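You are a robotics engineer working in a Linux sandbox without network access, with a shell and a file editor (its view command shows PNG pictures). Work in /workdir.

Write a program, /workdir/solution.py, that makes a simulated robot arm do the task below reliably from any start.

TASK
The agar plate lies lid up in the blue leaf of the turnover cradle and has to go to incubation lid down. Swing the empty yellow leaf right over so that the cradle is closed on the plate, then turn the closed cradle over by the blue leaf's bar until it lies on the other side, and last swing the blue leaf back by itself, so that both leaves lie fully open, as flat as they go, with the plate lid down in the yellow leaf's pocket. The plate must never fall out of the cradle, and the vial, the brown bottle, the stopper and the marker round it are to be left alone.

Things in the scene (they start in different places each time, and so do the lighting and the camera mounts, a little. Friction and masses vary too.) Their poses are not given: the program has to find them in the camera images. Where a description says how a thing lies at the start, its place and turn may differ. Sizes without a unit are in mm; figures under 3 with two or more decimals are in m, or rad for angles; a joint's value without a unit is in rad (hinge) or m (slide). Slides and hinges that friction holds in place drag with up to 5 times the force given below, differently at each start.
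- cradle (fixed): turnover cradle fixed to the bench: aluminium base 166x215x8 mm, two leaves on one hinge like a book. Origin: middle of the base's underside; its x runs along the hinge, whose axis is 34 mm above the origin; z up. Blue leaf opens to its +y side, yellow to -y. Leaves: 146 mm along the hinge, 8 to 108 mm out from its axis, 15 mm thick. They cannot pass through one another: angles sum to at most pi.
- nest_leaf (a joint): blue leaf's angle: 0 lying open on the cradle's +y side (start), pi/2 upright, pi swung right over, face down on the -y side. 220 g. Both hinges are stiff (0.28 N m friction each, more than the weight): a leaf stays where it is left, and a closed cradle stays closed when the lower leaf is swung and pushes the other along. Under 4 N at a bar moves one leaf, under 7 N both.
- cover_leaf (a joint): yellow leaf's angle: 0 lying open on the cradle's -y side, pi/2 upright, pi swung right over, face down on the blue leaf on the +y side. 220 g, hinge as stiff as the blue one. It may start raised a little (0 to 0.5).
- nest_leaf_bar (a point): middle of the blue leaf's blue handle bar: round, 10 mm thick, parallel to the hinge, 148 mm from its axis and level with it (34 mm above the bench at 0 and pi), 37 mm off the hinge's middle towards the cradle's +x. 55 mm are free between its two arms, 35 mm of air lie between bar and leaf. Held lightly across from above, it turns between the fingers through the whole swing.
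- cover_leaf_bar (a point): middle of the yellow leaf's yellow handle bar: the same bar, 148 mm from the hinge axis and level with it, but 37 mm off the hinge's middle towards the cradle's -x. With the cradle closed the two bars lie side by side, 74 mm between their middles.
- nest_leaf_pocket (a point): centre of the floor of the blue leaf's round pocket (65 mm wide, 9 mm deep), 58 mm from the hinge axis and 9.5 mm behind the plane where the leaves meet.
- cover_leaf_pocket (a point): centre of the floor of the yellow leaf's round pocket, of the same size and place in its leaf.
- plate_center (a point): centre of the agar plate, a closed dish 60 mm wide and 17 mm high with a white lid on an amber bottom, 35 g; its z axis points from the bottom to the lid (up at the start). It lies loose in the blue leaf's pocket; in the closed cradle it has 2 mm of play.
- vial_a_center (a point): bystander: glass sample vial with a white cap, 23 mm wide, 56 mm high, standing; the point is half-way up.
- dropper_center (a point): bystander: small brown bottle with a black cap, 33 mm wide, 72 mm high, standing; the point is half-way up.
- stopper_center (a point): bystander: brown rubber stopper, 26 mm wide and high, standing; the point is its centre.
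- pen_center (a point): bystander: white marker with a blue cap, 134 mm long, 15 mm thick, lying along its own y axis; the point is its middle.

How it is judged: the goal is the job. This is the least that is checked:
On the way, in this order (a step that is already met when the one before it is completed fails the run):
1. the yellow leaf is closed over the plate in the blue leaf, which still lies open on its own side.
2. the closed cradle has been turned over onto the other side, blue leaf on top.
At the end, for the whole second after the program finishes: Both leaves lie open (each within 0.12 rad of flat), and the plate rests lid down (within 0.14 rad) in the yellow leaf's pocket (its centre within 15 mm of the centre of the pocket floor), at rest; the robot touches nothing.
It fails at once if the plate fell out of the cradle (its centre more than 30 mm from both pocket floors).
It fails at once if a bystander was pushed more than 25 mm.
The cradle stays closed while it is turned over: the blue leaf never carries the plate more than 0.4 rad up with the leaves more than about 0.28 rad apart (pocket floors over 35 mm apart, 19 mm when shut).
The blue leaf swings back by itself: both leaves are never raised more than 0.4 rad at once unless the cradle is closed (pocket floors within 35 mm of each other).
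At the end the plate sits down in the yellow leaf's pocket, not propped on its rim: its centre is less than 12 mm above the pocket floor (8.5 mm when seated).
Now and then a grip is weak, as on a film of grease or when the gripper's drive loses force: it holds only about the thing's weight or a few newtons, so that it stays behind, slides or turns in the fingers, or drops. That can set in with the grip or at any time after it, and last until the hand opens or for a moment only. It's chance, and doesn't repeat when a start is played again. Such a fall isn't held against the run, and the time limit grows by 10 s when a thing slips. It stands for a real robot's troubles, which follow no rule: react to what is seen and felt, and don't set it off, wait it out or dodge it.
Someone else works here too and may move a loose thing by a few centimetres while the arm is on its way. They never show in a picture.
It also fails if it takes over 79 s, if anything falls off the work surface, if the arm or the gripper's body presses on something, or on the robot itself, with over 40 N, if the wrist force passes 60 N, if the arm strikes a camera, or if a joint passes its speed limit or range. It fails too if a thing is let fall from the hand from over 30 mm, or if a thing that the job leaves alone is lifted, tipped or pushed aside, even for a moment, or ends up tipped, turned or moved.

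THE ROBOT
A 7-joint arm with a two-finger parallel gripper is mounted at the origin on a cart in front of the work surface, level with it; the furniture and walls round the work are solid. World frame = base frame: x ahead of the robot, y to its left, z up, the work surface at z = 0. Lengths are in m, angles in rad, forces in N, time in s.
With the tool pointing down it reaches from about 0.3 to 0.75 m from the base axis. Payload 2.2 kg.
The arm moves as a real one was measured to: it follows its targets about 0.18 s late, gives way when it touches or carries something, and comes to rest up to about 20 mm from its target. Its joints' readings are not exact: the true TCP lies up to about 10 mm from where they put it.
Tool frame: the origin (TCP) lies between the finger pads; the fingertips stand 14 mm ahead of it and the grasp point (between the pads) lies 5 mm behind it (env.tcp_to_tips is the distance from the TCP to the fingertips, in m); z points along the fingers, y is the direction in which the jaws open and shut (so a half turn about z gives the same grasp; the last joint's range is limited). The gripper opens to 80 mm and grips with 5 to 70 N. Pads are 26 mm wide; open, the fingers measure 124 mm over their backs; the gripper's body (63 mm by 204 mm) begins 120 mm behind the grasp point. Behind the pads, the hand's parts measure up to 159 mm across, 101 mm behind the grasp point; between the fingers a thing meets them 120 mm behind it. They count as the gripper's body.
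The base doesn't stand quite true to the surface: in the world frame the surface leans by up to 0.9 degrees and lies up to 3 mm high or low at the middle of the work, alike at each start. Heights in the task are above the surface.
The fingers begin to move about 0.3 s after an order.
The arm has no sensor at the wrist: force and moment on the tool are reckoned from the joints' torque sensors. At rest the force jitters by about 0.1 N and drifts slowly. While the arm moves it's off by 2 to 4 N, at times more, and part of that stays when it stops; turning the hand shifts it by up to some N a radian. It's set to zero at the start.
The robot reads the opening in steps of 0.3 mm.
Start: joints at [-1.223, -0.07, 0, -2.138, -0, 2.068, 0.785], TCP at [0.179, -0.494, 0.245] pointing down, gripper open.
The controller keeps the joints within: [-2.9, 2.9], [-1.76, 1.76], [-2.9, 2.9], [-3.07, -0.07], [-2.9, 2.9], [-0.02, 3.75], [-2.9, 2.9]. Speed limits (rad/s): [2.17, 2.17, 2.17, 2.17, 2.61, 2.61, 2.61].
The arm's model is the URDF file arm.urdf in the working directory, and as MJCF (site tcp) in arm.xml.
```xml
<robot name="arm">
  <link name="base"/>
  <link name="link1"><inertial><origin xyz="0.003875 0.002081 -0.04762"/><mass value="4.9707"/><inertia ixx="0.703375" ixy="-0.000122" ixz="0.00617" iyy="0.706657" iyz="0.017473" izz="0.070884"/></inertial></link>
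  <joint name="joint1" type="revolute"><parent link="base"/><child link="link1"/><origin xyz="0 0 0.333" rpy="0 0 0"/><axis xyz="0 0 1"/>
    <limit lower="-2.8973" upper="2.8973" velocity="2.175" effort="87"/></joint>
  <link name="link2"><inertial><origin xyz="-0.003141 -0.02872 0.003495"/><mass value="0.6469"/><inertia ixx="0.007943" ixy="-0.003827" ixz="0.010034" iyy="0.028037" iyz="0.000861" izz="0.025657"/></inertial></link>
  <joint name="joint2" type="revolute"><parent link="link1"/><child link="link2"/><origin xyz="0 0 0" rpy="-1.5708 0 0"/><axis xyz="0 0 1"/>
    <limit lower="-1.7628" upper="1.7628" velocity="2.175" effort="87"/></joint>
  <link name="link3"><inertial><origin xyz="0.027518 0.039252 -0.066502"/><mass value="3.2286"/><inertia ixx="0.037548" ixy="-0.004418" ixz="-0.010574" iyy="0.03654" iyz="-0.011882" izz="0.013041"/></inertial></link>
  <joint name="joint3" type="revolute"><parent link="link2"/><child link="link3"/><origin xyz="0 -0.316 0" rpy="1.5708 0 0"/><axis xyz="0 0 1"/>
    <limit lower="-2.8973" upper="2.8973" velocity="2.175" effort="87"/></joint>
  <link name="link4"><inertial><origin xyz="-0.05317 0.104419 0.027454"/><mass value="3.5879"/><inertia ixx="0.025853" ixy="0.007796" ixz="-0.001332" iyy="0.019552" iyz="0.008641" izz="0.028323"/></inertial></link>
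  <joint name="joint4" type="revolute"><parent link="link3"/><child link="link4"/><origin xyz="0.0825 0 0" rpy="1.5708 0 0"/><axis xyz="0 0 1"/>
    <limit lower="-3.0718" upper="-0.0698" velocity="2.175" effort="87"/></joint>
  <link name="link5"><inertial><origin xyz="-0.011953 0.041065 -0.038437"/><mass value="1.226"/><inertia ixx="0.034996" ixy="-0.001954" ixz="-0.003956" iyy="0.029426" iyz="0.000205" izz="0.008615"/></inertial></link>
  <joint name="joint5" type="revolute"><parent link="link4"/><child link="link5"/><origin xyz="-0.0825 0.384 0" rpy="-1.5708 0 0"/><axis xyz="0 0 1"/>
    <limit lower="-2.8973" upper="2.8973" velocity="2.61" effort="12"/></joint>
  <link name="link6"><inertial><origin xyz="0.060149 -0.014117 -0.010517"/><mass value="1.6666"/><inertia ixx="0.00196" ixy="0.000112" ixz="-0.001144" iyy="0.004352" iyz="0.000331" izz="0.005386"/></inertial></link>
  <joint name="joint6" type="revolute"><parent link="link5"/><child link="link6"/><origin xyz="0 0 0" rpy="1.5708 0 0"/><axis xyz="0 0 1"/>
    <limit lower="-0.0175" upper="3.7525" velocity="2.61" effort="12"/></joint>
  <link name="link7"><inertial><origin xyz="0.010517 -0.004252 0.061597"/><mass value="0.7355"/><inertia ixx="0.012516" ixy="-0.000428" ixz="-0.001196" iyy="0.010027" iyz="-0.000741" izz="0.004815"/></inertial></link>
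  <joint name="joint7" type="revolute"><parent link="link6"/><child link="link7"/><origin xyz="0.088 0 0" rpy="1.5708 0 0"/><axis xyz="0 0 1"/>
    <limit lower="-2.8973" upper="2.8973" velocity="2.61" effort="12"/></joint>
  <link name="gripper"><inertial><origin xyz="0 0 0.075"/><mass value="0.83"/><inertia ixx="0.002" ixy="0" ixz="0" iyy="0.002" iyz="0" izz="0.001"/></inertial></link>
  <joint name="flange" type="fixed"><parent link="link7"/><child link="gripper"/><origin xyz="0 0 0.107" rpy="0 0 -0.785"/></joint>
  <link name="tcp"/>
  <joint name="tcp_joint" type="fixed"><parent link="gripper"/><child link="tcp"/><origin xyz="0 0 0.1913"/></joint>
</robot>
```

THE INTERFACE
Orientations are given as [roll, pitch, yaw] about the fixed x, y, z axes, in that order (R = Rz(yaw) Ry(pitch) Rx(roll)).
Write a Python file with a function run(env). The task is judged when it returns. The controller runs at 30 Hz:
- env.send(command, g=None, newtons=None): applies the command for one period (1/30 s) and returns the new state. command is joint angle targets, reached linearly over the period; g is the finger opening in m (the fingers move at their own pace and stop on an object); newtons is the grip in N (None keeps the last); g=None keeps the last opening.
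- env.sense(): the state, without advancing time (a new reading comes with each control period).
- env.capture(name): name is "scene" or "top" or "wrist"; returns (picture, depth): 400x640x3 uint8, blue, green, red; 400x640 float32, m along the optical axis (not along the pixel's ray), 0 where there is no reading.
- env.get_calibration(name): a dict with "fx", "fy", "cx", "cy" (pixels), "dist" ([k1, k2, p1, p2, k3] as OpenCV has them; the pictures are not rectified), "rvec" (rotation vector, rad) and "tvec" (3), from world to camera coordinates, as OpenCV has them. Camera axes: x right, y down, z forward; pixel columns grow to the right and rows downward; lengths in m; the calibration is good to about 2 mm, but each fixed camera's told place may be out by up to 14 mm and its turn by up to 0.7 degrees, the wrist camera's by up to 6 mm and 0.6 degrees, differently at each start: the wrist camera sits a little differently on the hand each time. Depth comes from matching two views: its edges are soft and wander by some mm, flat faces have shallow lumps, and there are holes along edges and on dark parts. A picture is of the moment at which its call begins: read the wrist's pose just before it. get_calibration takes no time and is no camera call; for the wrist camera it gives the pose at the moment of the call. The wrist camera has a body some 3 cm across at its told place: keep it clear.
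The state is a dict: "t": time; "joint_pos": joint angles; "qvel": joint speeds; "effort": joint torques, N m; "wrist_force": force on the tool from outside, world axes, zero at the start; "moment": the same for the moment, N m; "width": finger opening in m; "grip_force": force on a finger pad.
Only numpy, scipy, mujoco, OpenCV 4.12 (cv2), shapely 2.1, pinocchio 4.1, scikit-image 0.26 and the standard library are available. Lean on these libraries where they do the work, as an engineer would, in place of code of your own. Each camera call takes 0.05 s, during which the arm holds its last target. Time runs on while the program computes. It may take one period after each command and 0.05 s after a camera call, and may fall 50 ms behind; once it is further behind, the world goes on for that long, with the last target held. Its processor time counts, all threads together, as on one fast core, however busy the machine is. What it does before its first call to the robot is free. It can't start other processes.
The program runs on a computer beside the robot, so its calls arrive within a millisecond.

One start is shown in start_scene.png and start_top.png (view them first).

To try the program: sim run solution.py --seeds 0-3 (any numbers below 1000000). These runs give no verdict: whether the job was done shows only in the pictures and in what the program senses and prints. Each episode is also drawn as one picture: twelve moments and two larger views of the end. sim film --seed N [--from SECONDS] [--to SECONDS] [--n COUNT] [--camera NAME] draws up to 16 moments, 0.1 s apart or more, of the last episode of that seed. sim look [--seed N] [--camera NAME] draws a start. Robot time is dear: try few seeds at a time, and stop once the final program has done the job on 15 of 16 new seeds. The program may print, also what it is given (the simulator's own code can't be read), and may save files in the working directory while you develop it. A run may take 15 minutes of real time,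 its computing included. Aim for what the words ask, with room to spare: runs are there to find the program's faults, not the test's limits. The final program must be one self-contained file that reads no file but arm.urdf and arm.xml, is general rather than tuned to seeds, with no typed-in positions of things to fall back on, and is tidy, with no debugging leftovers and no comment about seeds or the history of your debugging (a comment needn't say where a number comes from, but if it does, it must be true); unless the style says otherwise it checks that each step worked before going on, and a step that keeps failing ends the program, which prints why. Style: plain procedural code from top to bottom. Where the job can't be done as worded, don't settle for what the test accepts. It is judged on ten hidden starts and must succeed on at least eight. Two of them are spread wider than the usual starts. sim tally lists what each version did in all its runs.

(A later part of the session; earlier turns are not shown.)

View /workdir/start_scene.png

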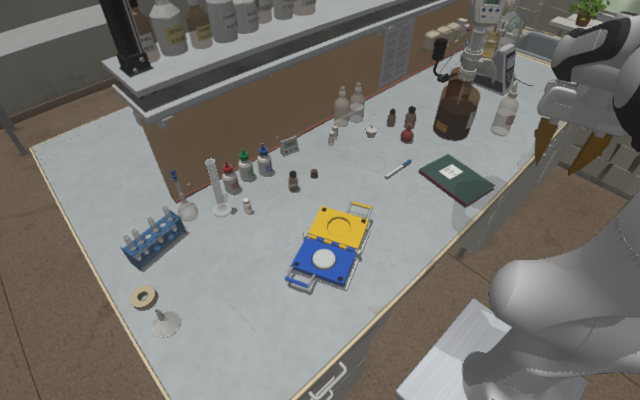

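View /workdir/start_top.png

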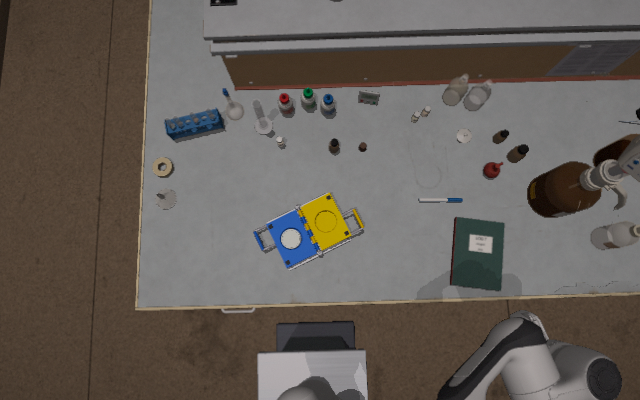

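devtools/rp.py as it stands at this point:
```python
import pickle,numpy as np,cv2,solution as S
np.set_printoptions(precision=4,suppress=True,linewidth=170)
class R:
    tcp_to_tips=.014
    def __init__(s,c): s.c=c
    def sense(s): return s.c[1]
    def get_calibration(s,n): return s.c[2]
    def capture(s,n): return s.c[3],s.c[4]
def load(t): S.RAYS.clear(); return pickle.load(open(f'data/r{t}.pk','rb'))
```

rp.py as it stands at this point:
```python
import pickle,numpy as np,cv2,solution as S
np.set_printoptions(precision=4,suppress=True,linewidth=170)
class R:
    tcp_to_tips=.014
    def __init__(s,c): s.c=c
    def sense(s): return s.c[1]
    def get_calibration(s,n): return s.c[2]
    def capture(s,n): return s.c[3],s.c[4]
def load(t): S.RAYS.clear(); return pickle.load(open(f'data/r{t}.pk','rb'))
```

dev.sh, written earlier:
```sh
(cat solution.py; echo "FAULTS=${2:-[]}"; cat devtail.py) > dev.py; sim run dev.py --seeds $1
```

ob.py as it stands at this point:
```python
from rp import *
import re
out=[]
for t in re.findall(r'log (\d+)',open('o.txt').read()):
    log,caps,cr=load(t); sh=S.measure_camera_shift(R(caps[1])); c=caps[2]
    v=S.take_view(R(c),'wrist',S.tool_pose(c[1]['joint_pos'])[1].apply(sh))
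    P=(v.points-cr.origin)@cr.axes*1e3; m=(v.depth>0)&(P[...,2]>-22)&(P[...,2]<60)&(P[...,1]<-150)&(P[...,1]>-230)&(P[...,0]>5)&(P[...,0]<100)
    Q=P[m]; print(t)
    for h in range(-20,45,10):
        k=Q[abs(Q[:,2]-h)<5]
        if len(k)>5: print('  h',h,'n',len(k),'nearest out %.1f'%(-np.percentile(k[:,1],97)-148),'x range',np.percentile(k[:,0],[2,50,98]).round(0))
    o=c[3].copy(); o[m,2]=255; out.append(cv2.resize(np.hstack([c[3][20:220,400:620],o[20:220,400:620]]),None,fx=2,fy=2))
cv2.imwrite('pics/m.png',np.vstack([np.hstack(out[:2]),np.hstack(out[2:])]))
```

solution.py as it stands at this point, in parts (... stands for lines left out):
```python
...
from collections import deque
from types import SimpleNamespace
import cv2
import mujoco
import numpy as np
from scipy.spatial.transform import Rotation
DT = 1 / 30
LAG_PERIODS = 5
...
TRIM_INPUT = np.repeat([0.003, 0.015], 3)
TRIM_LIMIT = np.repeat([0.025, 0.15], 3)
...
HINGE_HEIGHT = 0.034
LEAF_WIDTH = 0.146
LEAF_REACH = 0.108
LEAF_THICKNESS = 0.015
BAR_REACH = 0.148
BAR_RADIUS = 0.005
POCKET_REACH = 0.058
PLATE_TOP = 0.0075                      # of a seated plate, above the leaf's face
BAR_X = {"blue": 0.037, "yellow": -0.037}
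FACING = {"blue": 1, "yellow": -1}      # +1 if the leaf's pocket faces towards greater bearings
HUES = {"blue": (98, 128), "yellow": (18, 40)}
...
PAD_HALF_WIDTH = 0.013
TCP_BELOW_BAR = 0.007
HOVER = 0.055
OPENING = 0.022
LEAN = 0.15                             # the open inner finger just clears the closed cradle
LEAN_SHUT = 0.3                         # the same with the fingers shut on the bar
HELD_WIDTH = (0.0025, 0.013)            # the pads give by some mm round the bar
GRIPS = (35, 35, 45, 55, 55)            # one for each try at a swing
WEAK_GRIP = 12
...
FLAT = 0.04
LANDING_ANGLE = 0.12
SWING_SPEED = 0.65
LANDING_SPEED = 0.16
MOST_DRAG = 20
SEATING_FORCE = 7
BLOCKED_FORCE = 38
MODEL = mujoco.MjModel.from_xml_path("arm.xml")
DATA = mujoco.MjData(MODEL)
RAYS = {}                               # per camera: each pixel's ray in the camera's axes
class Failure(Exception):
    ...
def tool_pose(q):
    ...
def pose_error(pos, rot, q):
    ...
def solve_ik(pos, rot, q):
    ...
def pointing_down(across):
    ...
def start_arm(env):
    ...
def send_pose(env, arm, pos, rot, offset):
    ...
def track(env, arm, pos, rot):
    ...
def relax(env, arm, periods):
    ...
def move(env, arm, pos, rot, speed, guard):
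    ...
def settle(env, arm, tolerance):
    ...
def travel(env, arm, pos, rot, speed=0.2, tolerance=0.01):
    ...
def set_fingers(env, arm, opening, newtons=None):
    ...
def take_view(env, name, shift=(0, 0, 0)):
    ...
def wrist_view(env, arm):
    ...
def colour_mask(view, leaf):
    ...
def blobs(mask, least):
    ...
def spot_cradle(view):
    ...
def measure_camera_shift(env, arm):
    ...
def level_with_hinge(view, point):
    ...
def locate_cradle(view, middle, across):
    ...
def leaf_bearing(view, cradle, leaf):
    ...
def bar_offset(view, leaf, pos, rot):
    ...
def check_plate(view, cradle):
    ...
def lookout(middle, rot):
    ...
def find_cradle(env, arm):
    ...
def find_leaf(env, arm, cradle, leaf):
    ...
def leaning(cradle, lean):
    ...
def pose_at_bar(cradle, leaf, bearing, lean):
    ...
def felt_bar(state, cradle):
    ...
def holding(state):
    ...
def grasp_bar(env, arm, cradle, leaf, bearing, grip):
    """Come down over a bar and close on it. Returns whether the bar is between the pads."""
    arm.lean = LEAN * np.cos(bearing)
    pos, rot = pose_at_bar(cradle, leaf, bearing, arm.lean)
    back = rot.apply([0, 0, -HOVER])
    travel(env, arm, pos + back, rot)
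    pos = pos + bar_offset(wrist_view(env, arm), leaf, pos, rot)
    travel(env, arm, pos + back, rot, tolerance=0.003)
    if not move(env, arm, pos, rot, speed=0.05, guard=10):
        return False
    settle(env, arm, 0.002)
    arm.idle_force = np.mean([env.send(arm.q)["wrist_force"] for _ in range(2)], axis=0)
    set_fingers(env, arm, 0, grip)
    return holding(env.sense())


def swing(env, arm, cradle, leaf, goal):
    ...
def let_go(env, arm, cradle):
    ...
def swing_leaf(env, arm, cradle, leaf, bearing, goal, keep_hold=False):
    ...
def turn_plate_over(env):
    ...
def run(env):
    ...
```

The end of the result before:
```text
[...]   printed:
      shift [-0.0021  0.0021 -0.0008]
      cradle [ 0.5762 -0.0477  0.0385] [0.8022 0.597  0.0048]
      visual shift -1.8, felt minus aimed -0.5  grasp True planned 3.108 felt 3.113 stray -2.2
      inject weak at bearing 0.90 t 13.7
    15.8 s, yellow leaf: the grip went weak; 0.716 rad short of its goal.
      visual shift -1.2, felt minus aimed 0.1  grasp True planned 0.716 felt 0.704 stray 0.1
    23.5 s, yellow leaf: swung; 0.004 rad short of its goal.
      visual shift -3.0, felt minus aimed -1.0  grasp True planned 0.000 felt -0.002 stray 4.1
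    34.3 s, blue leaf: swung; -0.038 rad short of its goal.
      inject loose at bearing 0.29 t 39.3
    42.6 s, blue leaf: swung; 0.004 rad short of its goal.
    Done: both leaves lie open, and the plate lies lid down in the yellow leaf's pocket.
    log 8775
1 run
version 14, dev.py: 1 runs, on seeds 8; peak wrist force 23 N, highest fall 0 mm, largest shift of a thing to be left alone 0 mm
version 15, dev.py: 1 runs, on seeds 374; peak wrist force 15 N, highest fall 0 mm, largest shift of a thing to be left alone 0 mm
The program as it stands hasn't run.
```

```bash
cd /workdir; python3 - <<'E'
s=open('solution.py').read()
def rep(a,b):
    global s
    assert s.count(a)==1,(s.count(a),a); s=s.replace(a,b)
rep('''    pos = pos + bar_offset(wrist_view(env, arm), leaf, pos, rot)
''','''    # The close view is the better one: it corrects both the grasp and the hinge's place.
    offset = bar_offset(wrist_view(env, arm), leaf, pos, rot)
    pos, cradle.origin = pos + offset, cradle.origin + offset
''')
open('solution.py','w').write(s)
E
sed -n '185,520p' solution.py; sim run solution.py --seeds 400-407 | grep -v drawn; sim tally | tail -1
```

```text
        pixels = np.indices(depth.shape, np.float32)[::-1].reshape(2, -1).T
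        flat = cv2.undistortPoints(pixels[:, None], matrix, np.asarray(cal["dist"]))
        RAYS[name] = np.dstack([flat.reshape(*depth.shape, 2), np.ones_like(depth)])
    to_world = cv2.Rodrigues(np.asarray(cal["rvec"], float))[0].T
    eye = shift - to_world @ cal["tvec"]
    rays = cv2.transform(RAYS[name], to_world)
    return SimpleNamespace(hsv=cv2.cvtColor(picture, cv2.COLOR_BGR2HSV), depth=depth, eye=eye,
                           rays=rays, points=eye.astype(np.float32) + rays * depth[..., None])


def wrist_view(env, arm):
    """A view from the wrist camera, with a mask of the pixels on or next to the fingers."""
    pos, rot = tool_pose(env.sense()["joint_pos"])
    view = take_view(env, "wrist", rot.apply(arm.camera_shift))
    local = (view.points - pos) @ rot.as_matrix()
    on_fingers = (view.depth > 0) & (np.abs(local[..., 0]) < 0.022) & (local[..., 2] < 0.02)
    view.near_fingers = cv2.dilate(on_fingers.astype(np.uint8), np.ones((13, 13))) > 0
    return view


def colour_mask(view, leaf):
    low, high = HUES[leaf]
    return cv2.inRange(view.hsv, (low, 100, 25), (high, 255, 255)) > 0


def blobs(mask, least):
    """The connected parts of a mask with at least so many pixels, largest first."""
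    _, labels, stats, _ = cv2.connectedComponentsWithStats(mask.astype(np.uint8))
    areas = stats[1:, cv2.CC_STAT_AREA]
    return [labels == k + 1 for k in np.argsort(-areas) if areas[k] >= least]


def spot_cradle(view):
    """Rough middle of the cradle and its +y direction in the top view, or None."""
    low = (view.depth > 0) & (np.abs(view.points[..., 2] - 0.05) < 0.06)
    centres = {}
    for leaf in HUES:
        solid = cv2.morphologyEx(colour_mask(view, leaf).astype(np.uint8), cv2.MORPH_OPEN, np.ones((3, 3)))
        centres[leaf] = [view.points[blob].mean(0) for blob in blobs((solid > 0) & low, 400)]
    pairs = [(abs(np.linalg.norm(blue - yellow) - 2 * POCKET_REACH), blue, yellow)
             for blue in centres["blue"] for yellow in centres["yellow"]]
    misfit, blue, yellow = min(pairs, key=lambda pair: pair[0], default=(np.inf, None, None))
    if misfit > 0.04:
        return None
    across = (blue - yellow) * [1, 1, 0]
    return np.r_[(blue + yellow)[:2] / 2, HINGE_HEIGHT], across / np.linalg.norm(across)


def measure_camera_shift(env, arm):
    """The error in the wrist camera's told place (tool axes); None if the fingertips are unclear.

    The open fingers' front corners give two rays, and the opening gives the distance along them.
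    """
    state = env.sense()
    pos, rot = tool_pose(state["joint_pos"])
    pixel = 1 / env.get_calibration("wrist")["fx"]
    view = wrist_view(env, arm)
    brown = cv2.inRange(view.hsv, (5, 70, 0), (21, 255, 255)) > 0
    fingers = blobs(brown & view.near_fingers, 3000)
    if len(fingers) != 2:
        return None
    topmost = [rot.inv().apply(view.rays[finger][:40]) for finger in fingers]
    left, right = sorted((rays / rays[:, 2:] for rays in topmost), key=lambda slopes: slopes[0, 1])
    left = np.array([left[:, 0].max(), left[:, 1].max(), 1])
    right = np.array([right[:, 0].max(), right[:, 1].min(), 1])
    gap = right[1] - left[1] - pixel            # the outermost pixels' centres lie inside the edges
    seen = rot.inv().apply(view.eye - pos) + (left + right) / 2 * state["width"] / gap
    shift = np.array([PAD_HALF_WIDTH, 0, env.tcp_to_tips]) - seen
    return shift if abs(left[0] - right[0]) < 4 * pixel and np.linalg.norm(shift) < 0.011 else None


def level_with_hinge(view, point):
    """The point brought to the hinge's height above the bench in this view, and the bench's normal."""
    points = view.points[::5, ::5][view.depth[::5, ::5] > 0].astype(float)
    points = points[(np.linalg.norm((points - point)[:, :2], axis=1) < 0.3) & (np.abs(points[:, 2]) < 0.025)]
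    centre, up = np.array([0, 0, np.median(points[:, 2])]), np.array([0, 0, 1.0])
    for band in (0.012, 0.004, 0.002):
        inliers = points[np.abs((points - centre) @ up) < band]
        centre = inliers.mean(0)
        up = np.linalg.eigh(np.cov(inliers.T))[1][:, 0]
    up = up * np.sign(up[2])
    return point + up * (HINGE_HEIGHT - (point - centre) @ up), up


def locate_cradle(view, middle, across):
    """The hinge frame, from the outline of the open blue leaf; None if no blue part fits it."""
    origin, up = level_with_hinge(view, middle)
    along = np.cross(across, up)
    along /= np.linalg.norm(along)
    rough = np.column_stack([along, np.cross(up, along), up])
    for blob in blobs(colour_mask(view, "blue"), 3000):
        rays = view.rays[blob]
        face = view.eye - origin + rays * ((origin - view.eye) @ up / (rays @ up))[:, None]
        degrees = cv2.minAreaRect((face @ rough[:, :2]).astype(np.float32))[2]
        axes = rough @ Rotation.from_euler("z", (degrees + 45) % 90 - 45, degrees=True).as_matrix()
        low, high = np.percentile(face @ axes[:, :2], [0.3, 99.7], axis=0)
        shift = np.array([(low[0] + high[0]) / 2, high[1] - LEAF_REACH, 0])
        if abs(high[0] - low[0] - LEAF_WIDTH) < 0.008 and np.linalg.norm(shift) < 0.05:
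            return SimpleNamespace(origin=origin + axes @ shift, axes=axes, upright=pointing_down(axes[:, 1]))
    return None


def leaf_bearing(view, cradle, leaf):
    """The bearing at which a leaf and its bar best fit the points of their colour; None if unseen."""
    origin = level_with_hinge(view, cradle.origin)[0]
    mask = colour_mask(view, leaf) & (view.depth > 0) & ~view.near_fingers
    points = (view.points[mask] - origin) @ cradle.axes
    radius = np.hypot(points[:, 1], points[:, 2])
    points = points[(np.abs(points[:, 0]) < LEAF_WIDTH / 2) & (radius > 0.04) & (radius < BAR_REACH + 0.01)]
    points = points[::len(points) // 500 + 1]
    eye = (view.eye - origin) @ cradle.axes

    # For each bearing: how far out along the leaf, and how far in front of its face, the points lie.
    bearings = np.arange(-0.1, np.pi + 0.1, 0.008)
    cos, sin = np.cos(bearings)[:, None], np.sin(bearings)[:, None]
    out = points[:, 1] * cos + points[:, 2] * sin
    front = (points[:, 2] * cos - points[:, 1] * sin) * FACING[leaf]
    eye_front = (eye[2] * cos - eye[1] * sin) * FACING[leaf]
    seen_side = np.where(eye_front > -LEAF_THICKNESS / 2, 0, -LEAF_THICKNESS)
    to_side = np.hypot(front - seen_side, out - np.clip(out, 0, LEAF_REACH))
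    to_edge = np.hypot(front - np.clip(front, -LEAF_THICKNESS, 0), out - LEAF_REACH)
    to_bar = np.abs(np.hypot(front, out - BAR_REACH) - BAR_RADIUS)
    fit = np.exp(-0.5 * (np.minimum.reduce([to_side, to_edge, to_bar]) / 0.003) ** 2).sum(1)
    return bearings[fit.argmax()] if fit.max() > 40 else None


def bar_offset(view, leaf, pos, rot):
    """The shift along the jaws that centres a grasp pose on the bar, seen from just above it."""
    mask = colour_mask(view, leaf) & (view.depth > 0) & ~view.near_fingers
    x, y, z = ((view.points[mask] - pos) @ rot.as_matrix()).T
    on_bar = (x > 0.008) & (x < 0.026) & (np.hypot(y, z + TCP_BELOW_BAR) < 0.015)
    return rot.apply([0, np.median(y[on_bar]) if on_bar.sum() > 50 else 0, 0])


def check_plate(view, cradle):
    """Make sure that the plate sits in the yellow leaf's pocket with its amber bottom up."""
    points = (view.points - level_with_hinge(view, cradle.origin)[0]) @ cradle.axes
    pocket = (view.depth > 0) & (np.hypot(points[..., 0], points[..., 1] + POCKET_REACH) < 0.02)
    amber = cv2.inRange(view.hsv, (3, 70, 25), (19, 255, 255)) > 0
    if not pocket.any() or amber[pocket].mean() < 0.6:
        raise Failure("the plate's amber bottom is not to be seen in the yellow leaf's pocket")
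    proud = np.median(points[pocket, 2]) - PLATE_TOP
    if abs(proud) > 0.003:
        raise Failure(f"the plate lies {1000 * proud:.0f} mm off its seat in the pocket")


# ---------------------------------------------------------------- finding the cradle and its leaves

def lookout(middle, rot):
    """The TCP's place for the wrist camera to see the whole cradle past the fingers."""
    return middle + rot.apply([-0.07, 0, -0.19])


def find_cradle(env, arm):
    """Spot the cradle from the top camera, then measure it from above with the wrist camera."""
    for _ in range(3):
        spotted = spot_cradle(take_view(env, "top"))
        if spotted is not None:
            break
    else:
        raise Failure("the top camera shows no blue and yellow leaf side by side")
    middle, across = spotted
    rot = pointing_down(across)
    shift = cradle = None
    for nudge in (0, -0.015, 0.03):
        travel(env, arm, lookout(middle, rot) + rot.apply([nudge, 0, 0]), rot, speed=0.25, tolerance=0.005)
        if shift is None:
            shift = measure_camera_shift(env, arm)
        if shift is not None:
            arm.camera_shift = shift
        located = locate_cradle(wrist_view(env, arm), middle, across)
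        cradle = located or cradle
        if located is not None and shift is not None:
            break
    if cradle is None:
        raise Failure("the wrist camera does not show the open blue leaf")
    if shift is None:
        print("The fingertips are not clear to see; the wrist camera's place is taken as told.")
    return cradle


def find_leaf(env, arm, cradle, leaf):
    """A leaf's bearing, seen from where the hand is or else from above the cradle's middle."""
    bearing = leaf_bearing(wrist_view(env, arm), cradle, leaf)
    if bearing is None:
        travel(env, arm, lookout(cradle.origin, cradle.upright), cradle.upright)
        bearing = leaf_bearing(wrist_view(env, arm), cradle, leaf)
    if bearing is None:
        raise Failure(f"the {leaf} leaf is not to be seen")
    return bearing


# ---------------------------------------------------------------- working the leaves

def leaning(cradle, lean):
    """The tool's turn for holding a bar, with the hand's top leaning to the cradle's -y side."""
    return Rotation.from_rotvec(lean * cradle.axes[:, 0]) * cradle.upright


def pose_at_bar(cradle, leaf, bearing, lean):
    bar = cradle.origin + cradle.axes @ [BAR_X[leaf], BAR_REACH * np.cos(bearing), BAR_REACH * np.sin(bearing)]
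    rot = leaning(cradle, lean)
    return bar + rot.apply([0, 0, TCP_BELOW_BAR]), rot


def felt_bar(state, cradle):
    """Bearing of the bar in the hand, and how far it lies outside its circle round the hinge."""
    pos, rot = tool_pose(state["joint_pos"])
    _, y, z = (pos - rot.apply([0, 0, TCP_BELOW_BAR]) - cradle.origin) @ cradle.axes
    return np.pi / 2 - np.arctan2(y, z), np.hypot(y, z) - BAR_REACH


def holding(state):
    return HELD_WIDTH[0] < state["width"] < HELD_WIDTH[1]


def grasp_bar(env, arm, cradle, leaf, bearing, grip):
    """Come down over a bar and close on it. Returns whether the bar is between the pads."""
    arm.lean = LEAN * np.cos(bearing)
    pos, rot = pose_at_bar(cradle, leaf, bearing, arm.lean)
    back = rot.apply([0, 0, -HOVER])
    travel(env, arm, pos + back, rot)
    # The close view is the better one: it corrects both the grasp and the hinge's place.
    offset = bar_offset(wrist_view(env, arm), leaf, pos, rot)
    pos, cradle.origin = pos + offset, cradle.origin + offset
    travel(env, arm, pos + back, rot, tolerance=0.003)
    if not move(env, arm, pos, rot, speed=0.05, guard=10):
        return False
    settle(env, arm, 0.002)
    arm.idle_force = np.mean([env.send(arm.q)["wrist_force"] for _ in range(2)], axis=0)
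    set_fingers(env, arm, 0, grip)
    return holding(env.sense())


def swing(env, arm, cradle, leaf, goal):
    """Carry the held bar round the hinge to its stop. Returns None, or what went wrong.

    The arm is used as a spring: its target runs ahead of the hand along the arc's tangent, so
    that it pulls only the way the bar can go, and it gives way to any force along the radius.
    """
    way = np.sign(goal - np.pi / 2)
    state = env.sense()
    aim, speed, give = felt_bar(state, cradle)[0], 0.0, 0.0
    drags, grips = deque(maxlen=15), deque(maxlen=4)
    arm.trim[:3] = 0
    for _ in range(int(12 / DT)):
        bearing, stray = felt_bar(state, cradle)
        to_go = way * (goal - bearing)
        outward = cradle.axes @ [0, np.cos(bearing), np.sin(bearing)]
        onward = way * np.cross(cradle.axes[:, 0], outward)
        force = state["wrist_force"] - arm.idle_force
        drag = -force @ onward
        grips.append(state["grip_force"])

        if not holding(state) or abs(stray) > 0.014:
            return "the bar slipped"
        if max(grips) < WEAK_GRIP:
            return "the grip went weak"
        if np.linalg.norm(force) > BLOCKED_FORCE:
            return "the leaf is blocked"
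        if to_go > LANDING_ANGLE:
            drags.append(drag)
        elif to_go < -0.07 or drag > max(drags, default=MOST_DRAG) + SEATING_FORCE:
            return None

        speed = min(speed + 1.2 * DT, SWING_SPEED, max(LANDING_SPEED, 1.3 * to_go))
        aim += way * speed * DT
        give = np.clip(give + 0.0012 * DT * (force @ outward), -0.008, 0.008)
        # The fingers need not open where the closed cradle is laid down, so the hand leans more.
        lean = (LEAN_SHUT if leaf == "blue" and bearing > np.pi / 2 else LEAN) * np.cos(bearing)
        arm.lean += np.clip(lean - arm.lean, -0.3 * DT, 0.3 * DT)
        pos, rot = pose_at_bar(cradle, leaf, bearing, arm.lean)
        arm.trail.append((pos, rot))
        tilt = pose_error(pos, rot, state["joint_pos"])[3:]
        arm.trim[3:] = np.clip(arm.trim[3:] + 2.5 * DT * tilt, -TRIM_LIMIT[3:], TRIM_LIMIT[3:])
        lead = way * (aim - bearing) * BAR_REACH * onward + give * outward
        state = send_pose(env, arm, pos + lead, rot, arm.trim)
    return "the leaf moved too slowly"


def let_go(env, arm, cradle):
    """Make room for the inner finger, open the fingers and draw back clear of the bar."""
    rot = leaning(cradle, np.clip(arm.lean, -LEAN, LEAN))
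    if abs(arm.lean) > LEAN:
        move(env, arm, arm.trail[-1][0], rot, speed=0.05, guard=20)
    set_fingers(env, arm, OPENING)
    relax(env, arm, 1)
    travel(env, arm, arm.trail[-1][0] - rot.apply([0, 0, HOVER]), rot, speed=0.1)


def swing_leaf(env, arm, cradle, leaf, bearing, goal, keep_hold=False):
    """Bring a leaf from a bearing to the goal, taking its bar anew until it is seen to be there."""
    way = np.sign(goal - np.pi / 2)
    for grip in GRIPS:
        held = holding(env.sense()) or grasp_bar(env, arm, cradle, leaf, bearing, grip)
        trouble = swing(env, arm, cradle, leaf, goal) if held else "the bar was not caught"
        relax(env, arm, 5)
        before, bearing = bearing, None
        if keep_hold and trouble is None:
            bearing = leaf_bearing(wrist_view(env, arm), cradle, leaf)
        if bearing is None or way * (goal - bearing) >= FLAT:
            let_go(env, arm, cradle)
            bearing = find_leaf(env, arm, cradle, leaf)
        short = way * (goal - bearing)
        print(f"{env.sense()['t']:.1f} s, {leaf} leaf: {trouble or 'swung'}; {short:.3f} rad short of its goal.")
        goes_no_further = short < 2 * FLAT and abs(bearing - before) < FLAT / 2
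        if trouble is None and (short < FLAT or goes_no_further):
            return
    raise Failure(f"the {leaf} leaf did not get to its goal in {len(GRIPS)} tries")


def turn_plate_over(env):
    arm = start_arm(env)
    cradle = find_cradle(env, arm)
    bearing = find_leaf(env, arm, cradle, "yellow")
    set_fingers(env, arm, OPENING)

    # Close the cradle, turn it over, and swing the blue leaf back by itself.
    swing_leaf(env, arm, cradle, "yellow", bearing, 0)
    swing_leaf(env, arm, cradle, "blue", 0, np.pi, keep_hold=True)
    swing_leaf(env, arm, cradle, "blue", np.pi, 0)

    # The yellow leaf was hidden when it was laid down: see that it is flat, and the plate seated.
    travel(env, arm, lookout(cradle.origin, cradle.upright), cradle.upright)
    bearing = find_leaf(env, arm, cradle, "yellow")
    if np.pi - bearing > FLAT:
        swing_leaf(env, arm, cradle, "yellow", bearing, np.pi)
        travel(env, arm, lookout(cradle.origin, cradle.upright), cradle.upright)
    check_plate(wrist_view(env, arm), cradle)
    print("Done: both leaves lie open, and the plate lies lid down in the yellow leaf's pocket.")


def run(env):
    try:
        turn_plate_over(env)
    except Failure as why:
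seed 400: ran (41.08 s)
  peaks (forces smoothed over 0.04 s; joint_speed as a share of its limit): {'wrist_N': 15.06, 'joint_speed': 0.37}
  printed:
    17.5 s, yellow leaf: swung; 0.004 rad short of its goal.
    28.5 s, blue leaf: swung; -0.022 rad short of its goal.
    37.1 s, blue leaf: swung; -0.004 rad short of its goal.
    Done: both leaves lie open, and the plate lies lid down in the yellow leaf's pocket.
seed 401: ran (40.62 s)
  peaks (forces smoothed over 0.04 s; joint_speed as a share of its limit): {'wrist_N': 16.75, 'joint_speed': 0.38}
  printed:
    17.2 s, yellow leaf: swung; 0.012 rad short of its goal.
    28.1 s, blue leaf: swung; -0.014 rad short of its goal.
    36.6 s, blue leaf: swung; 0.004 rad short of its goal.
    Done: both leaves lie open, and the plate lies lid down in the yellow leaf's pocket.
seed 402: ran (40.68 s)
  peaks (forces smoothed over 0.04 s; joint_speed as a share of its limit): {'wrist_N': 20.61, 'joint_speed': 0.4}
  printed:
    17.3 s, yellow leaf: swung; 0.004 rad short of its goal.
    28.2 s, blue leaf: swung; -0.046 rad short of its goal.
    36.7 s, blue leaf: swung; -0.004 rad short of its goal.
    Done: both leaves lie open, and the plate lies lid down in the yellow leaf's pocket.
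seed 403: ran (43.65 s)
  peaks (forces smoothed over 0.04 s; joint_speed as a share of its limit): {'wrist_N': 19.73, 'joint_speed': 0.36}
  printed:
    19.1 s, yellow leaf: swung; 0.012 rad short of its goal.
    30.9 s, blue leaf: swung; -0.030 rad short of its goal.
    39.7 s, blue leaf: swung; 0.004 rad short of its goal.
    Done: both leaves lie open, and the plate lies lid down in the yellow leaf's pocket.
seed 404: ran (41.35 s)
  peaks (forces smoothed over 0.04 s; joint_speed as a share of its limit): {'wrist_N': 16.95, 'joint_speed': 0.42}
  printed:
    17.8 s, yellow leaf: swung; 0.012 rad short of its goal.
    29.0 s, blue leaf: swung; -0.038 rad short of its goal.
    37.4 s, blue leaf: swung; 0.004 rad short of its goal.
    Done: both leaves lie open, and the plate lies lid down in the yellow leaf's pocket.
seed 405: ran (42.75 s)
  peaks (forces smoothed over 0.04 s; joint_speed as a share of its limit): {'wrist_N': 19.13, 'joint_speed': 0.36}
  printed:
    18.7 s, yellow leaf: swung; 0.004 rad short of its goal.
    30.5 s, blue leaf: swung; -0.022 rad short of its goal.
    38.7 s, blue leaf: swung; -0.004 rad short of its goal.
    Done: both leaves lie open, and the plate lies lid down in the yellow leaf's pocket.
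seed 406: ran (40.02 s)
  peaks (forces smoothed over 0.04 s; joint_speed as a share of its limit): {'wrist_N': 20.0, 'joint_speed': 0.37}
  printed:
    16.8 s, yellow leaf: swung; 0.012 rad short of its goal.
    27.7 s, blue leaf: swung; -0.054 rad short of its goal.
    36.0 s, blue leaf: swung; 0.004 rad short of its goal.
    Done: both leaves lie open, and the plate lies lid down in the yellow leaf's pocket.
seed 407: ran (42.22 s)
  peaks (forces smoothed over 0.04 s; joint_speed as a share of its limit): {'wrist_N': 21.84, 'joint_speed': 0.33}
  printed:
    18.3 s, yellow leaf: swung; 0.004 rad short of its goal.
    29.7 s, blue leaf: swung; -0.014 rad short of its goal.
    38.2 s, blue leaf: swung; -0.004 rad short of its goal.
    Done: both leaves lie open, and the plate lies lid down in the yellow leaf's pocket.
8 run
version 16, solution.py as it stands: 8 runs, on seeds 400-407; peak wrist force 22 N, highest fall 0 mm, largest shift of a thing to be left alone 0 mm
```

```bash
cd /workdir; python3 -c "
from rp import *
from types import SimpleNamespace as N
old=S.level_with_hinge
for t in (5250,8775,6882,8173):
    log,caps,cr=load(t); arm=N(camera_shift=np.zeros(3)); arm.camera_shift=S.measure_camera_shift(R(caps[1]),arm)
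    def new(v,o):
        P=(v.points[::5,::5][v.depth[::5,::5]>0]-o)@cr.axes; h=P[:,2]+S.HINGE_HEIGHT
        return o+cr.axes[:,2]*np.median(h[(abs(h)<.006)&(np.hypot(P[:,0],P[:,1])<.25)]),None
    for c in caps[3:]:
        v=S.wrist_view(R(c),arm); r=[]
        for f in (old,new):
            S.level_with_hinge=f; r+=[S.leaf_bearing(v,cr,l) for l in ('blue','yellow')]
        print(t,'%.1f w%.0f'%(c[1]['t'],c[1]['width']*1e3),np.array([np.nan if x is None else x for x in r])[[0,2,1,3]].round(3))"
```

```text
5250 4.0 w81 [-0.004 -0.004  3.092  3.092]
5250 18.3 w22 [0.012 0.004 0.012 0.004]
5250 29.6 w7 [3.172 3.148   nan   nan]
5250 38.3 w22 [ 0.004 -0.004  3.148  3.164]
5250 41.0 w22 [-0.004 -0.004  3.148  3.148]
5250 41.0 w22 [-0.004 -0.004  3.148  3.148]
8775 3.0 w81 [-0.004 -0.004  3.108  3.108]
8775 5.7 w22 [-0.004 -0.004  3.1    3.1  ]
8775 15.8 w22 [-0.004 -0.004  0.716  0.716]
8775 16.2 w22 [-0.004 -0.004  0.716  0.716]
8775 23.4 w22 [0.012 0.004 0.004 0.004]
8775 24.5 w22 [ 0.004  0.004  0.004 -0.004]
8775 34.2 w7 [3.18 3.14  nan  nan]
8775 42.6 w22 [ 0.004 -0.004  3.156  3.172]
8775 45.2 w22 [-0.004 -0.004  3.148  3.148]
8775 45.3 w22 [-0.004 -0.004  3.148  3.148]
6882 3.0 w81 [-0.004 -0.004  3.092  3.092]
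6882 5.7 w22 [-0.004 -0.004  3.092  3.092]
6882 17.6 w22 [ 0.028  0.036  0.004 -0.004]
6882 18.6 w22 [ 0.036  0.044 -0.004 -0.004]
6882 26.2 w22 [0.716 0.716 0.708 0.708]
6882 27.0 w22 [0.708 0.708 0.708 0.7  ]
6882 34.0 w22 [1.548 1.548 1.5   1.5  ]
6882 34.5 w22 [1.548 1.548 1.5   1.5  ]
6882 42.1 w11 [2.884 2.892   nan   nan]
6882 44.3 w22 [2.916 2.892   nan   nan]
6882 45.2 w22 [2.892 2.892 2.916 2.916]
6882 51.0 w6 [3.156 3.148   nan   nan]
6882 59.9 w22 [ 0.004 -0.004  3.156  3.172]
6882 62.5 w22 [-0.004 -0.004  3.148  3.148]
6882 62.5 w22 [-0.004 -0.004  3.148  3.148]
8173 4.1 w81 [-0.004 -0.004  2.748  2.748]
8173 12.8 w22 [-0.004 -0.004  2.188  2.188]
8173 22.4 w22 [0.004 0.004 0.004 0.004]
8173 33.3 w11 [3.044 3.044 3.108 3.108]
8173 35.5 w22 [3.068 3.044 3.124 3.1  ]
8173 41.4 w7 [3.148 3.14  3.212 3.204]
8173 50.3 w22 [-0.004 -0.004  3.148  3.148]
8173 53.1 w22 [-0.004 -0.004  3.148  3.148]
8173 53.1 w22 [-0.004 -0.004  3.148  3.148]
```

```bash
cd /workdir; python3 - <<'E'
s=open('solution.py').read()
def rep(a,b):
    global s
    assert s.count(a)==1,(s.count(a),a); s=s.replace(a,b)
a=s.index("def level_with_hinge"); b=s.index("def locate_cradle")
s=s[:a]+'''def points_round(view, middle):
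    """A sample of the points seen near the cradle's middle."""
    points = view.points[::5, ::5][view.depth[::5, ::5] > 0].astype(float)
    return points[np.linalg.norm((points - middle)[:, :2], axis=1) < 0.27]


def fit_bench(view, middle):
    """A point of the bench round the cradle, and the bench's normal."""
    points = points_round(view, middle)
    points = points[np.abs(points[:, 2]) < 0.025]
    centre, up = np.array([0, 0, np.median(points[:, 2])]), np.array([0, 0, 1.0])
    for band in (0.012, 0.004, 0.002):
        inliers = points[np.abs((points - centre) @ up) < band]
        centre = inliers.mean(0)
        up = np.linalg.eigh(np.cov(inliers.T))[1][:, 0]
    return centre, up * np.sign(up[2])


def hinge_in_view(view, cradle):
    """The hinge frame's origin, with its height taken from the bench as this view shows it."""
    up = cradle.axes[:, 2]
    heights = (points_round(view, cradle.origin) - cradle.origin) @ up + HINGE_HEIGHT
    return cradle.origin + up * np.median(heights[np.abs(heights) < 0.012])


'''+s[b:]
rep('''    origin, up = level_with_hinge(view, middle)
''','''    bench, up = fit_bench(view, middle)
    origin = middle + up * (HINGE_HEIGHT - (middle - bench) @ up)
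''')
s=s.replace("level_with_hinge(view, cradle.origin)[0]","hinge_in_view(view, cradle)")
open('solution.py','w').write(s)
E
python3 -c "
from rp import *
from types import SimpleNamespace as N
for t in (5250,8775,6882,8173):
    log,caps,cr=load(t); arm=N(camera_shift=np.zeros(3)); arm.camera_shift=S.measure_camera_shift(R(caps[1]),arm)
    c2=S.locate_cradle(S.wrist_view(R(caps[2]),arm),*S.spot_cradle(S.take_view(R(caps[0]),'top'))); S.check_plate(S.wrist_view(R(caps[-1]),arm),cr)
    print((c2.origin-cr.origin)*1e3,[round(S.leaf_bearing(S.wrist_view(R(c),arm),cr,'blue'),3) for c in caps if 0<c[1]['width']<.008])" && sim run solution.py --seeds 500-507 | grep -v drawn; sim tally | tail -1
```

```text
[ 0.0014 -0.0004  0.0128] [np.float64(3.148)]
[-0.0003  0.0007 -0.0095] [np.float64(3.148)]
[ 0.0024 -0.0028  0.0089] [np.float64(3.148)]
[ 0.0024  0.0005 -0.0037] [np.float64(3.14)]
seed 500: ran (42.68 s)
  peaks (forces smoothed over 0.04 s; joint_speed as a share of its limit): {'wrist_N': 20.59, 'joint_speed': 0.36}
  printed:
    18.5 s, yellow leaf: swung; -0.004 rad short of its goal.
    30.3 s, blue leaf: swung; -0.006 rad short of its goal.
    38.7 s, blue leaf: swung; -0.004 rad short of its goal.
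    Done: both leaves lie open, and the plate lies lid down in the yellow leaf's pocket.
seed 501: ran (40.85 s)
  peaks (forces smoothed over 0.04 s; joint_speed as a share of its limit): {'wrist_N': 15.79, 'joint_speed': 0.35}
  printed:
    17.5 s, yellow leaf: swung; -0.004 rad short of its goal.
    28.2 s, blue leaf: swung; -0.006 rad short of its goal.
    36.8 s, blue leaf: swung; -0.004 rad short of its goal.
    Done: both leaves lie open, and the plate lies lid down in the yellow leaf's pocket.
seed 502: ran (41.42 s)
  peaks (forces smoothed over 0.04 s; joint_speed as a share of its limit): {'wrist_N': 19.73, 'joint_speed': 0.37}
  printed:
    17.3 s, yellow leaf: swung; -0.004 rad short of its goal.
    28.8 s, blue leaf: swung; 0.002 rad short of its goal.
    37.4 s, blue leaf: swung; -0.004 rad short of its goal.
    Done: both leaves lie open, and the plate lies lid down in the yellow leaf's pocket.
seed 503: ran (41.35 s)
  peaks (forces smoothed over 0.04 s; joint_speed as a share of its limit): {'wrist_N': 17.77, 'joint_speed': 0.37}
  printed:
    17.6 s, yellow leaf: swung; -0.004 rad short of its goal.
    29.0 s, blue leaf: swung; -0.006 rad short of its goal.
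    37.4 s, blue leaf: swung; -0.004 rad short of its goal.
    Done: both leaves lie open, and the plate lies lid down in the yellow leaf's pocket.
seed 504: ran (39.62 s)
  peaks (forces smoothed over 0.04 s; joint_speed as a share of its limit): {'wrist_N': 20.67, 'joint_speed': 0.34}
  printed:
    16.5 s, yellow leaf: swung; -0.004 rad short of its goal.
    27.6 s, blue leaf: swung; -0.006 rad short of its goal.
    35.7 s, blue leaf: swung; -0.004 rad short of its goal.
    Done: both leaves lie open, and the plate lies lid down in the yellow leaf's pocket.
seed 505: ran (43.25 s)
  peaks (forces smoothed over 0.04 s; joint_speed as a share of its limit): {'wrist_N': 19.46, 'joint_speed': 0.36}
  printed:
    18.8 s, yellow leaf: swung; -0.004 rad short of its goal.
    31.1 s, blue leaf: swung; -0.006 rad short of its goal.
    39.3 s, blue leaf: swung; -0.004 rad short of its goal.
    Done: both leaves lie open, and the plate lies lid down in the yellow leaf's pocket.
seed 506: ran (41.45 s)
  peaks (forces smoothed over 0.04 s; joint_speed as a share of its limit): {'wrist_N': 21.7, 'joint_speed': 0.38}
  printed:
    17.6 s, yellow leaf: swung; -0.004 rad short of its goal.
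    28.9 s, blue leaf: swung; -0.006 rad short of its goal.
    37.4 s, blue leaf: swung; -0.004 rad short of its goal.
    Done: both leaves lie open, and the plate lies lid down in the yellow leaf's pocket.
seed 507: ran (40.15 s)
  peaks (forces smoothed over 0.04 s; joint_speed as a share of its limit): {'wrist_N': 19.12, 'joint_speed': 0.35}
  printed:
    16.5 s, yellow leaf: swung; -0.004 rad short of its goal.
    27.6 s, blue leaf: swung; 0.002 rad short of its goal.
    36.1 s, blue leaf: swung; -0.004 rad short of its goal.
    Done: both leaves lie open, and the plate lies lid down in the yellow leaf's pocket.
8 run
version 17, solution.py as it stands: 8 runs, on seeds 500-507; peak wrist force 22 N, highest fall 0 mm, largest shift of a thing to be left alone 0 mm
```

```bash
cd /workdir; sim run solution.py --seeds 508-515 | grep -v drawn; sim tally | tail -1; python3 -c "
import cv2,numpy as np,glob
T=[]
for s in range(500,516):
    f=cv2.imread(sorted(glob.glob(f'pics/film_*_{s}.png'))[-1])
    t=np.hstack([cv2.resize(f[60:190,50:240],(292,200)),cv2.resize(f[510:640,950:1140],(292,200)),cv2.resize(f[700:950,130:530],(320,200))]); cv2.putText(t,str(s),(5,20),0,.7,(0,0,255),2); T.append(t)
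cv2.imwrite('pics/m.png',np.hstack([np.vstack(T[:8]),np.vstack(T[8:])]))"; rm -rf dev.py short.py o.txt __pycache__; mv rp.py tr.py dev.sh devtail.py ob.py data devtools/; ls; grep -n -i "seed\|debug" solution.py; sed -n 1,60p solution.py
```

View /workdir/pics/m.png

```text
seed 508: ran (41.98 s)
  peaks (forces smoothed over 0.04 s; joint_speed as a share of its limit): {'wrist_N': 21.71, 'joint_speed': 0.33}
  printed:
    18.1 s, yellow leaf: swung; -0.004 rad short of its goal.
    29.4 s, blue leaf: swung; 0.002 rad short of its goal.
    38.0 s, blue leaf: swung; -0.004 rad short of its goal.
    Done: both leaves lie open, and the plate lies lid down in the yellow leaf's pocket.
seed 509: ran (41.02 s)
  peaks (forces smoothed over 0.04 s; joint_speed as a share of its limit): {'wrist_N': 16.66, 'joint_speed': 0.41}
  printed:
    17.9 s, yellow leaf: swung; -0.004 rad short of its goal.
    28.6 s, blue leaf: swung; -0.006 rad short of its goal.
    37.0 s, blue leaf: swung; -0.004 rad short of its goal.
    Done: both leaves lie open, and the plate lies lid down in the yellow leaf's pocket.
seed 510: ran (42.05 s)
  peaks (forces smoothed over 0.04 s; joint_speed as a share of its limit): {'wrist_N': 19.84, 'joint_speed': 0.35}
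  printed:
    17.9 s, yellow leaf: swung; -0.004 rad short of its goal.
    29.3 s, blue leaf: swung; -0.006 rad short of its goal.
    38.0 s, blue leaf: swung; -0.004 rad short of its goal.
    Done: both leaves lie open, and the plate lies lid down in the yellow leaf's pocket.
seed 511: ran (40.28 s)
  peaks (forces smoothed over 0.04 s; joint_speed as a share of its limit): {'wrist_N': 24.42, 'joint_speed': 0.32}
  printed:
    16.5 s, yellow leaf: swung; -0.004 rad short of its goal.
    28.0 s, blue leaf: swung; -0.006 rad short of its goal.
    36.3 s, blue leaf: swung; -0.012 rad short of its goal.
    Done: both leaves lie open, and the plate lies lid down in the yellow leaf's pocket.
seed 512: ran (41.78 s)
  peaks (forces smoothed over 0.04 s; joint_speed as a share of its limit): {'wrist_N': 17.08, 'joint_speed': 0.46}
  printed:
    18.5 s, yellow leaf: swung; -0.004 rad short of its goal.
    29.1 s, blue leaf: swung; 0.002 rad short of its goal.
    37.8 s, blue leaf: swung; -0.004 rad short of its goal.
    Done: both leaves lie open, and the plate lies lid down in the yellow leaf's pocket.
seed 513: ran (40.58 s)
  peaks (forces smoothed over 0.04 s; joint_speed as a share of its limit): {'wrist_N': 23.14, 'joint_speed': 0.34}
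  printed:
    17.2 s, yellow leaf: swung; -0.004 rad short of its goal.
    28.2 s, blue leaf: swung; 0.002 rad short of its goal.
    36.6 s, blue leaf: swung; -0.004 rad short of its goal.
    Done: both leaves lie open, and the plate lies lid down in the yellow leaf's pocket.
seed 514: ran (42.92 s)
  peaks (forces smoothed over 0.04 s; joint_speed as a share of its limit): {'wrist_N': 16.87, 'joint_speed': 0.33}
  printed:
    18.5 s, yellow leaf: swung; -0.004 rad short of its goal.
    30.3 s, blue leaf: swung; -0.006 rad short of its goal.
    38.9 s, blue leaf: swung; -0.004 rad short of its goal.
    Done: both leaves lie open, and the plate lies lid down in the yellow leaf's pocket.
seed 515: ran (40.72 s)
  peaks (forces smoothed over 0.04 s; joint_speed as a share of its limit): {'wrist_N': 21.77, 'joint_speed': 0.24}
  printed:
    17.0 s, yellow leaf: swung; 0.004 rad short of its goal.
    28.3 s, blue leaf: swung; 0.002 rad short of its goal.
    36.8 s, blue leaf: swung; -0.004 rad short of its goal.
    Done: both leaves lie open, and the plate lies lid down in the yellow leaf's pocket.
8 run
version 17, solution.py as it stands: 16 runs, on seeds 500-515; peak wrist force 24 N, highest fall 0 mm, largest shift of a thing to be left alone 0 mm
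arm.urdf
arm.xml
devtools
pics
solution.py
start_scene.png
start_top.png
"""Turn an agar plate over in the two-leaf turnover cradle.

The hinge frame has its origin in the middle of the hinge axis, x along the axis and z up.
A leaf's bearing is its angle about that axis: 0 lying on the blue (+y) side, pi lying on the
yellow (-y) side. The hand holds a bar across from above, so that the bar turns between the pads.
It opens little and leans towards the hinge, which keeps the outer finger off things that stand
beside the cradle. After each swing the wrist camera checks where the leaf is; if it is short of
its goal, the bar is taken again where it stands.
"""
from collections import deque
from types import SimpleNamespace

import cv2
import mujoco
import numpy as np
from scipy.spatial.transform import Rotation

DT = 1 / 30
LAG_PERIODS = 5

# Feedback trim on the tool's place (m) and turn (rad): the largest error it heeds, and its limit.
TRIM_INPUT = np.repeat([0.003, 0.015], 3)
TRIM_LIMIT = np.repeat([0.025, 0.15], 3)

# Cradle (m).
HINGE_HEIGHT = 0.034
LEAF_WIDTH = 0.146
LEAF_REACH = 0.108
LEAF_THICKNESS = 0.015
BAR_REACH = 0.148
BAR_RADIUS = 0.005
POCKET_REACH = 0.058
PLATE_TOP = 0.0075                      # of a seated plate, above the leaf's face
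BAR_X = {"blue": 0.037, "yellow": -0.037}
FACING = {"blue": 1, "yellow": -1}      # +1 if the leaf's pocket faces towards greater bearings
HUES = {"blue": (98, 128), "yellow": (18, 40)}

# Hand (m, rad, N).
PAD_HALF_WIDTH = 0.013
TCP_BELOW_BAR = 0.007
HOVER = 0.055
OPENING = 0.022
LEAN = 0.15                             # the open inner finger just clears the closed cradle
LEAN_SHUT = 0.3                         # the same with the fingers shut on the bar
HELD_WIDTH = (0.0025, 0.013)            # the pads give by some mm round the bar
GRIPS = (35, 35, 45, 55, 55)            # one for each try at a swing
WEAK_GRIP = 12

# Swing (rad, rad/s, N).
FLAT = 0.04
LANDING_ANGLE = 0.12
SWING_SPEED = 0.65
LANDING_SPEED = 0.16
MOST_DRAG = 20
SEATING_FORCE = 7
BLOCKED_FORCE = 38

MODEL = mujoco.MjModel.from_xml_path("arm.xml")
DATA = mujoco.MjData(MODEL)
RAYS = {}                               # per camera: each pixel's ray in the camera's axes
```

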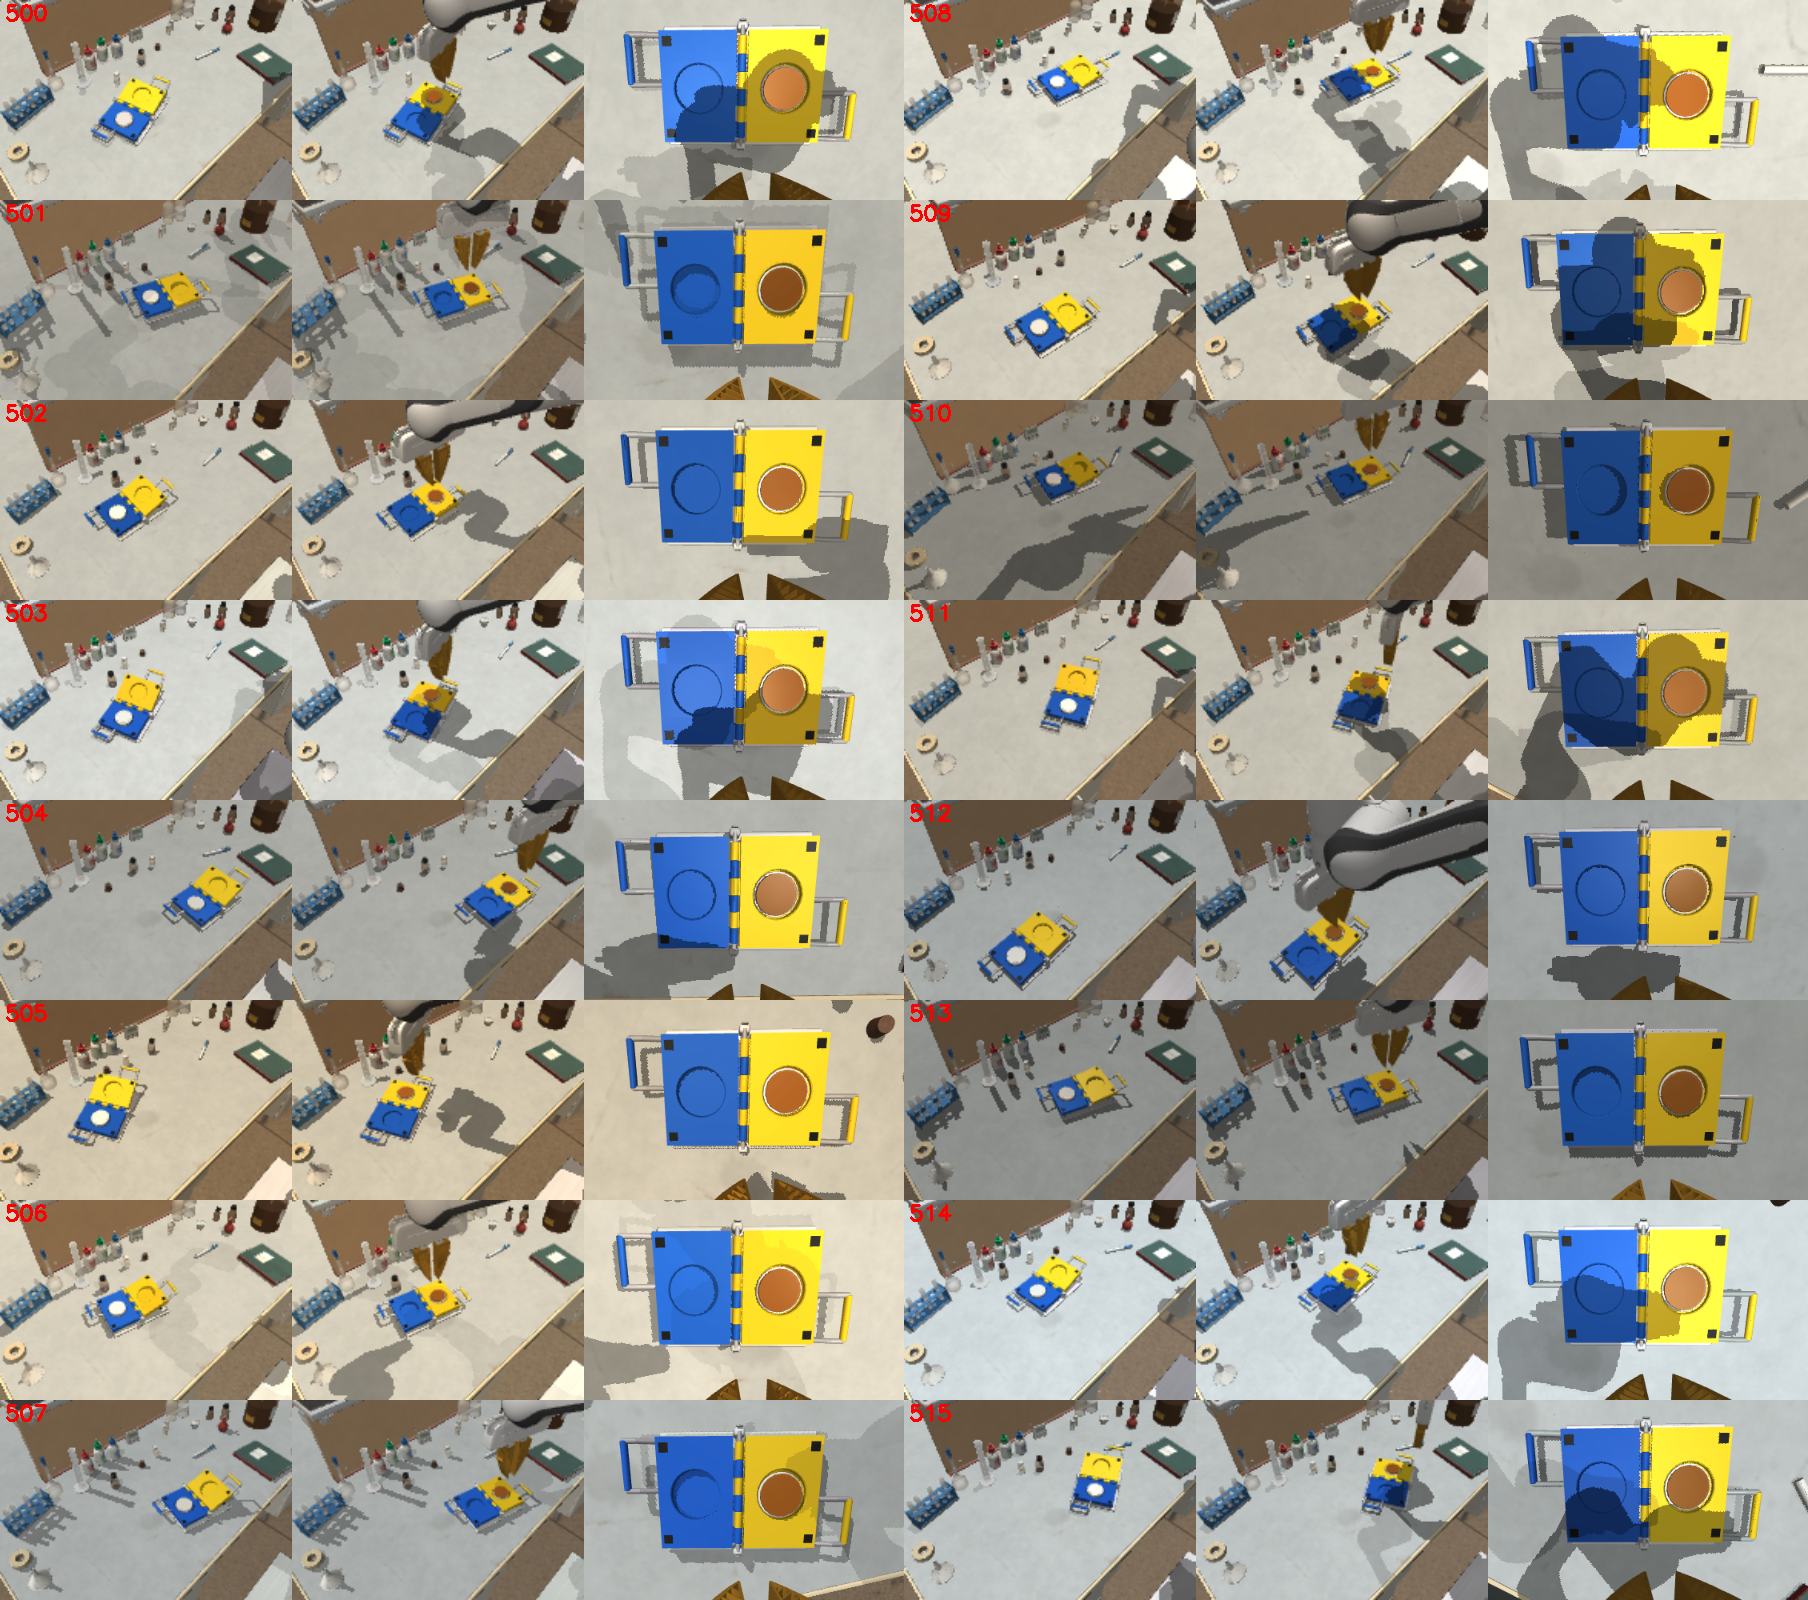

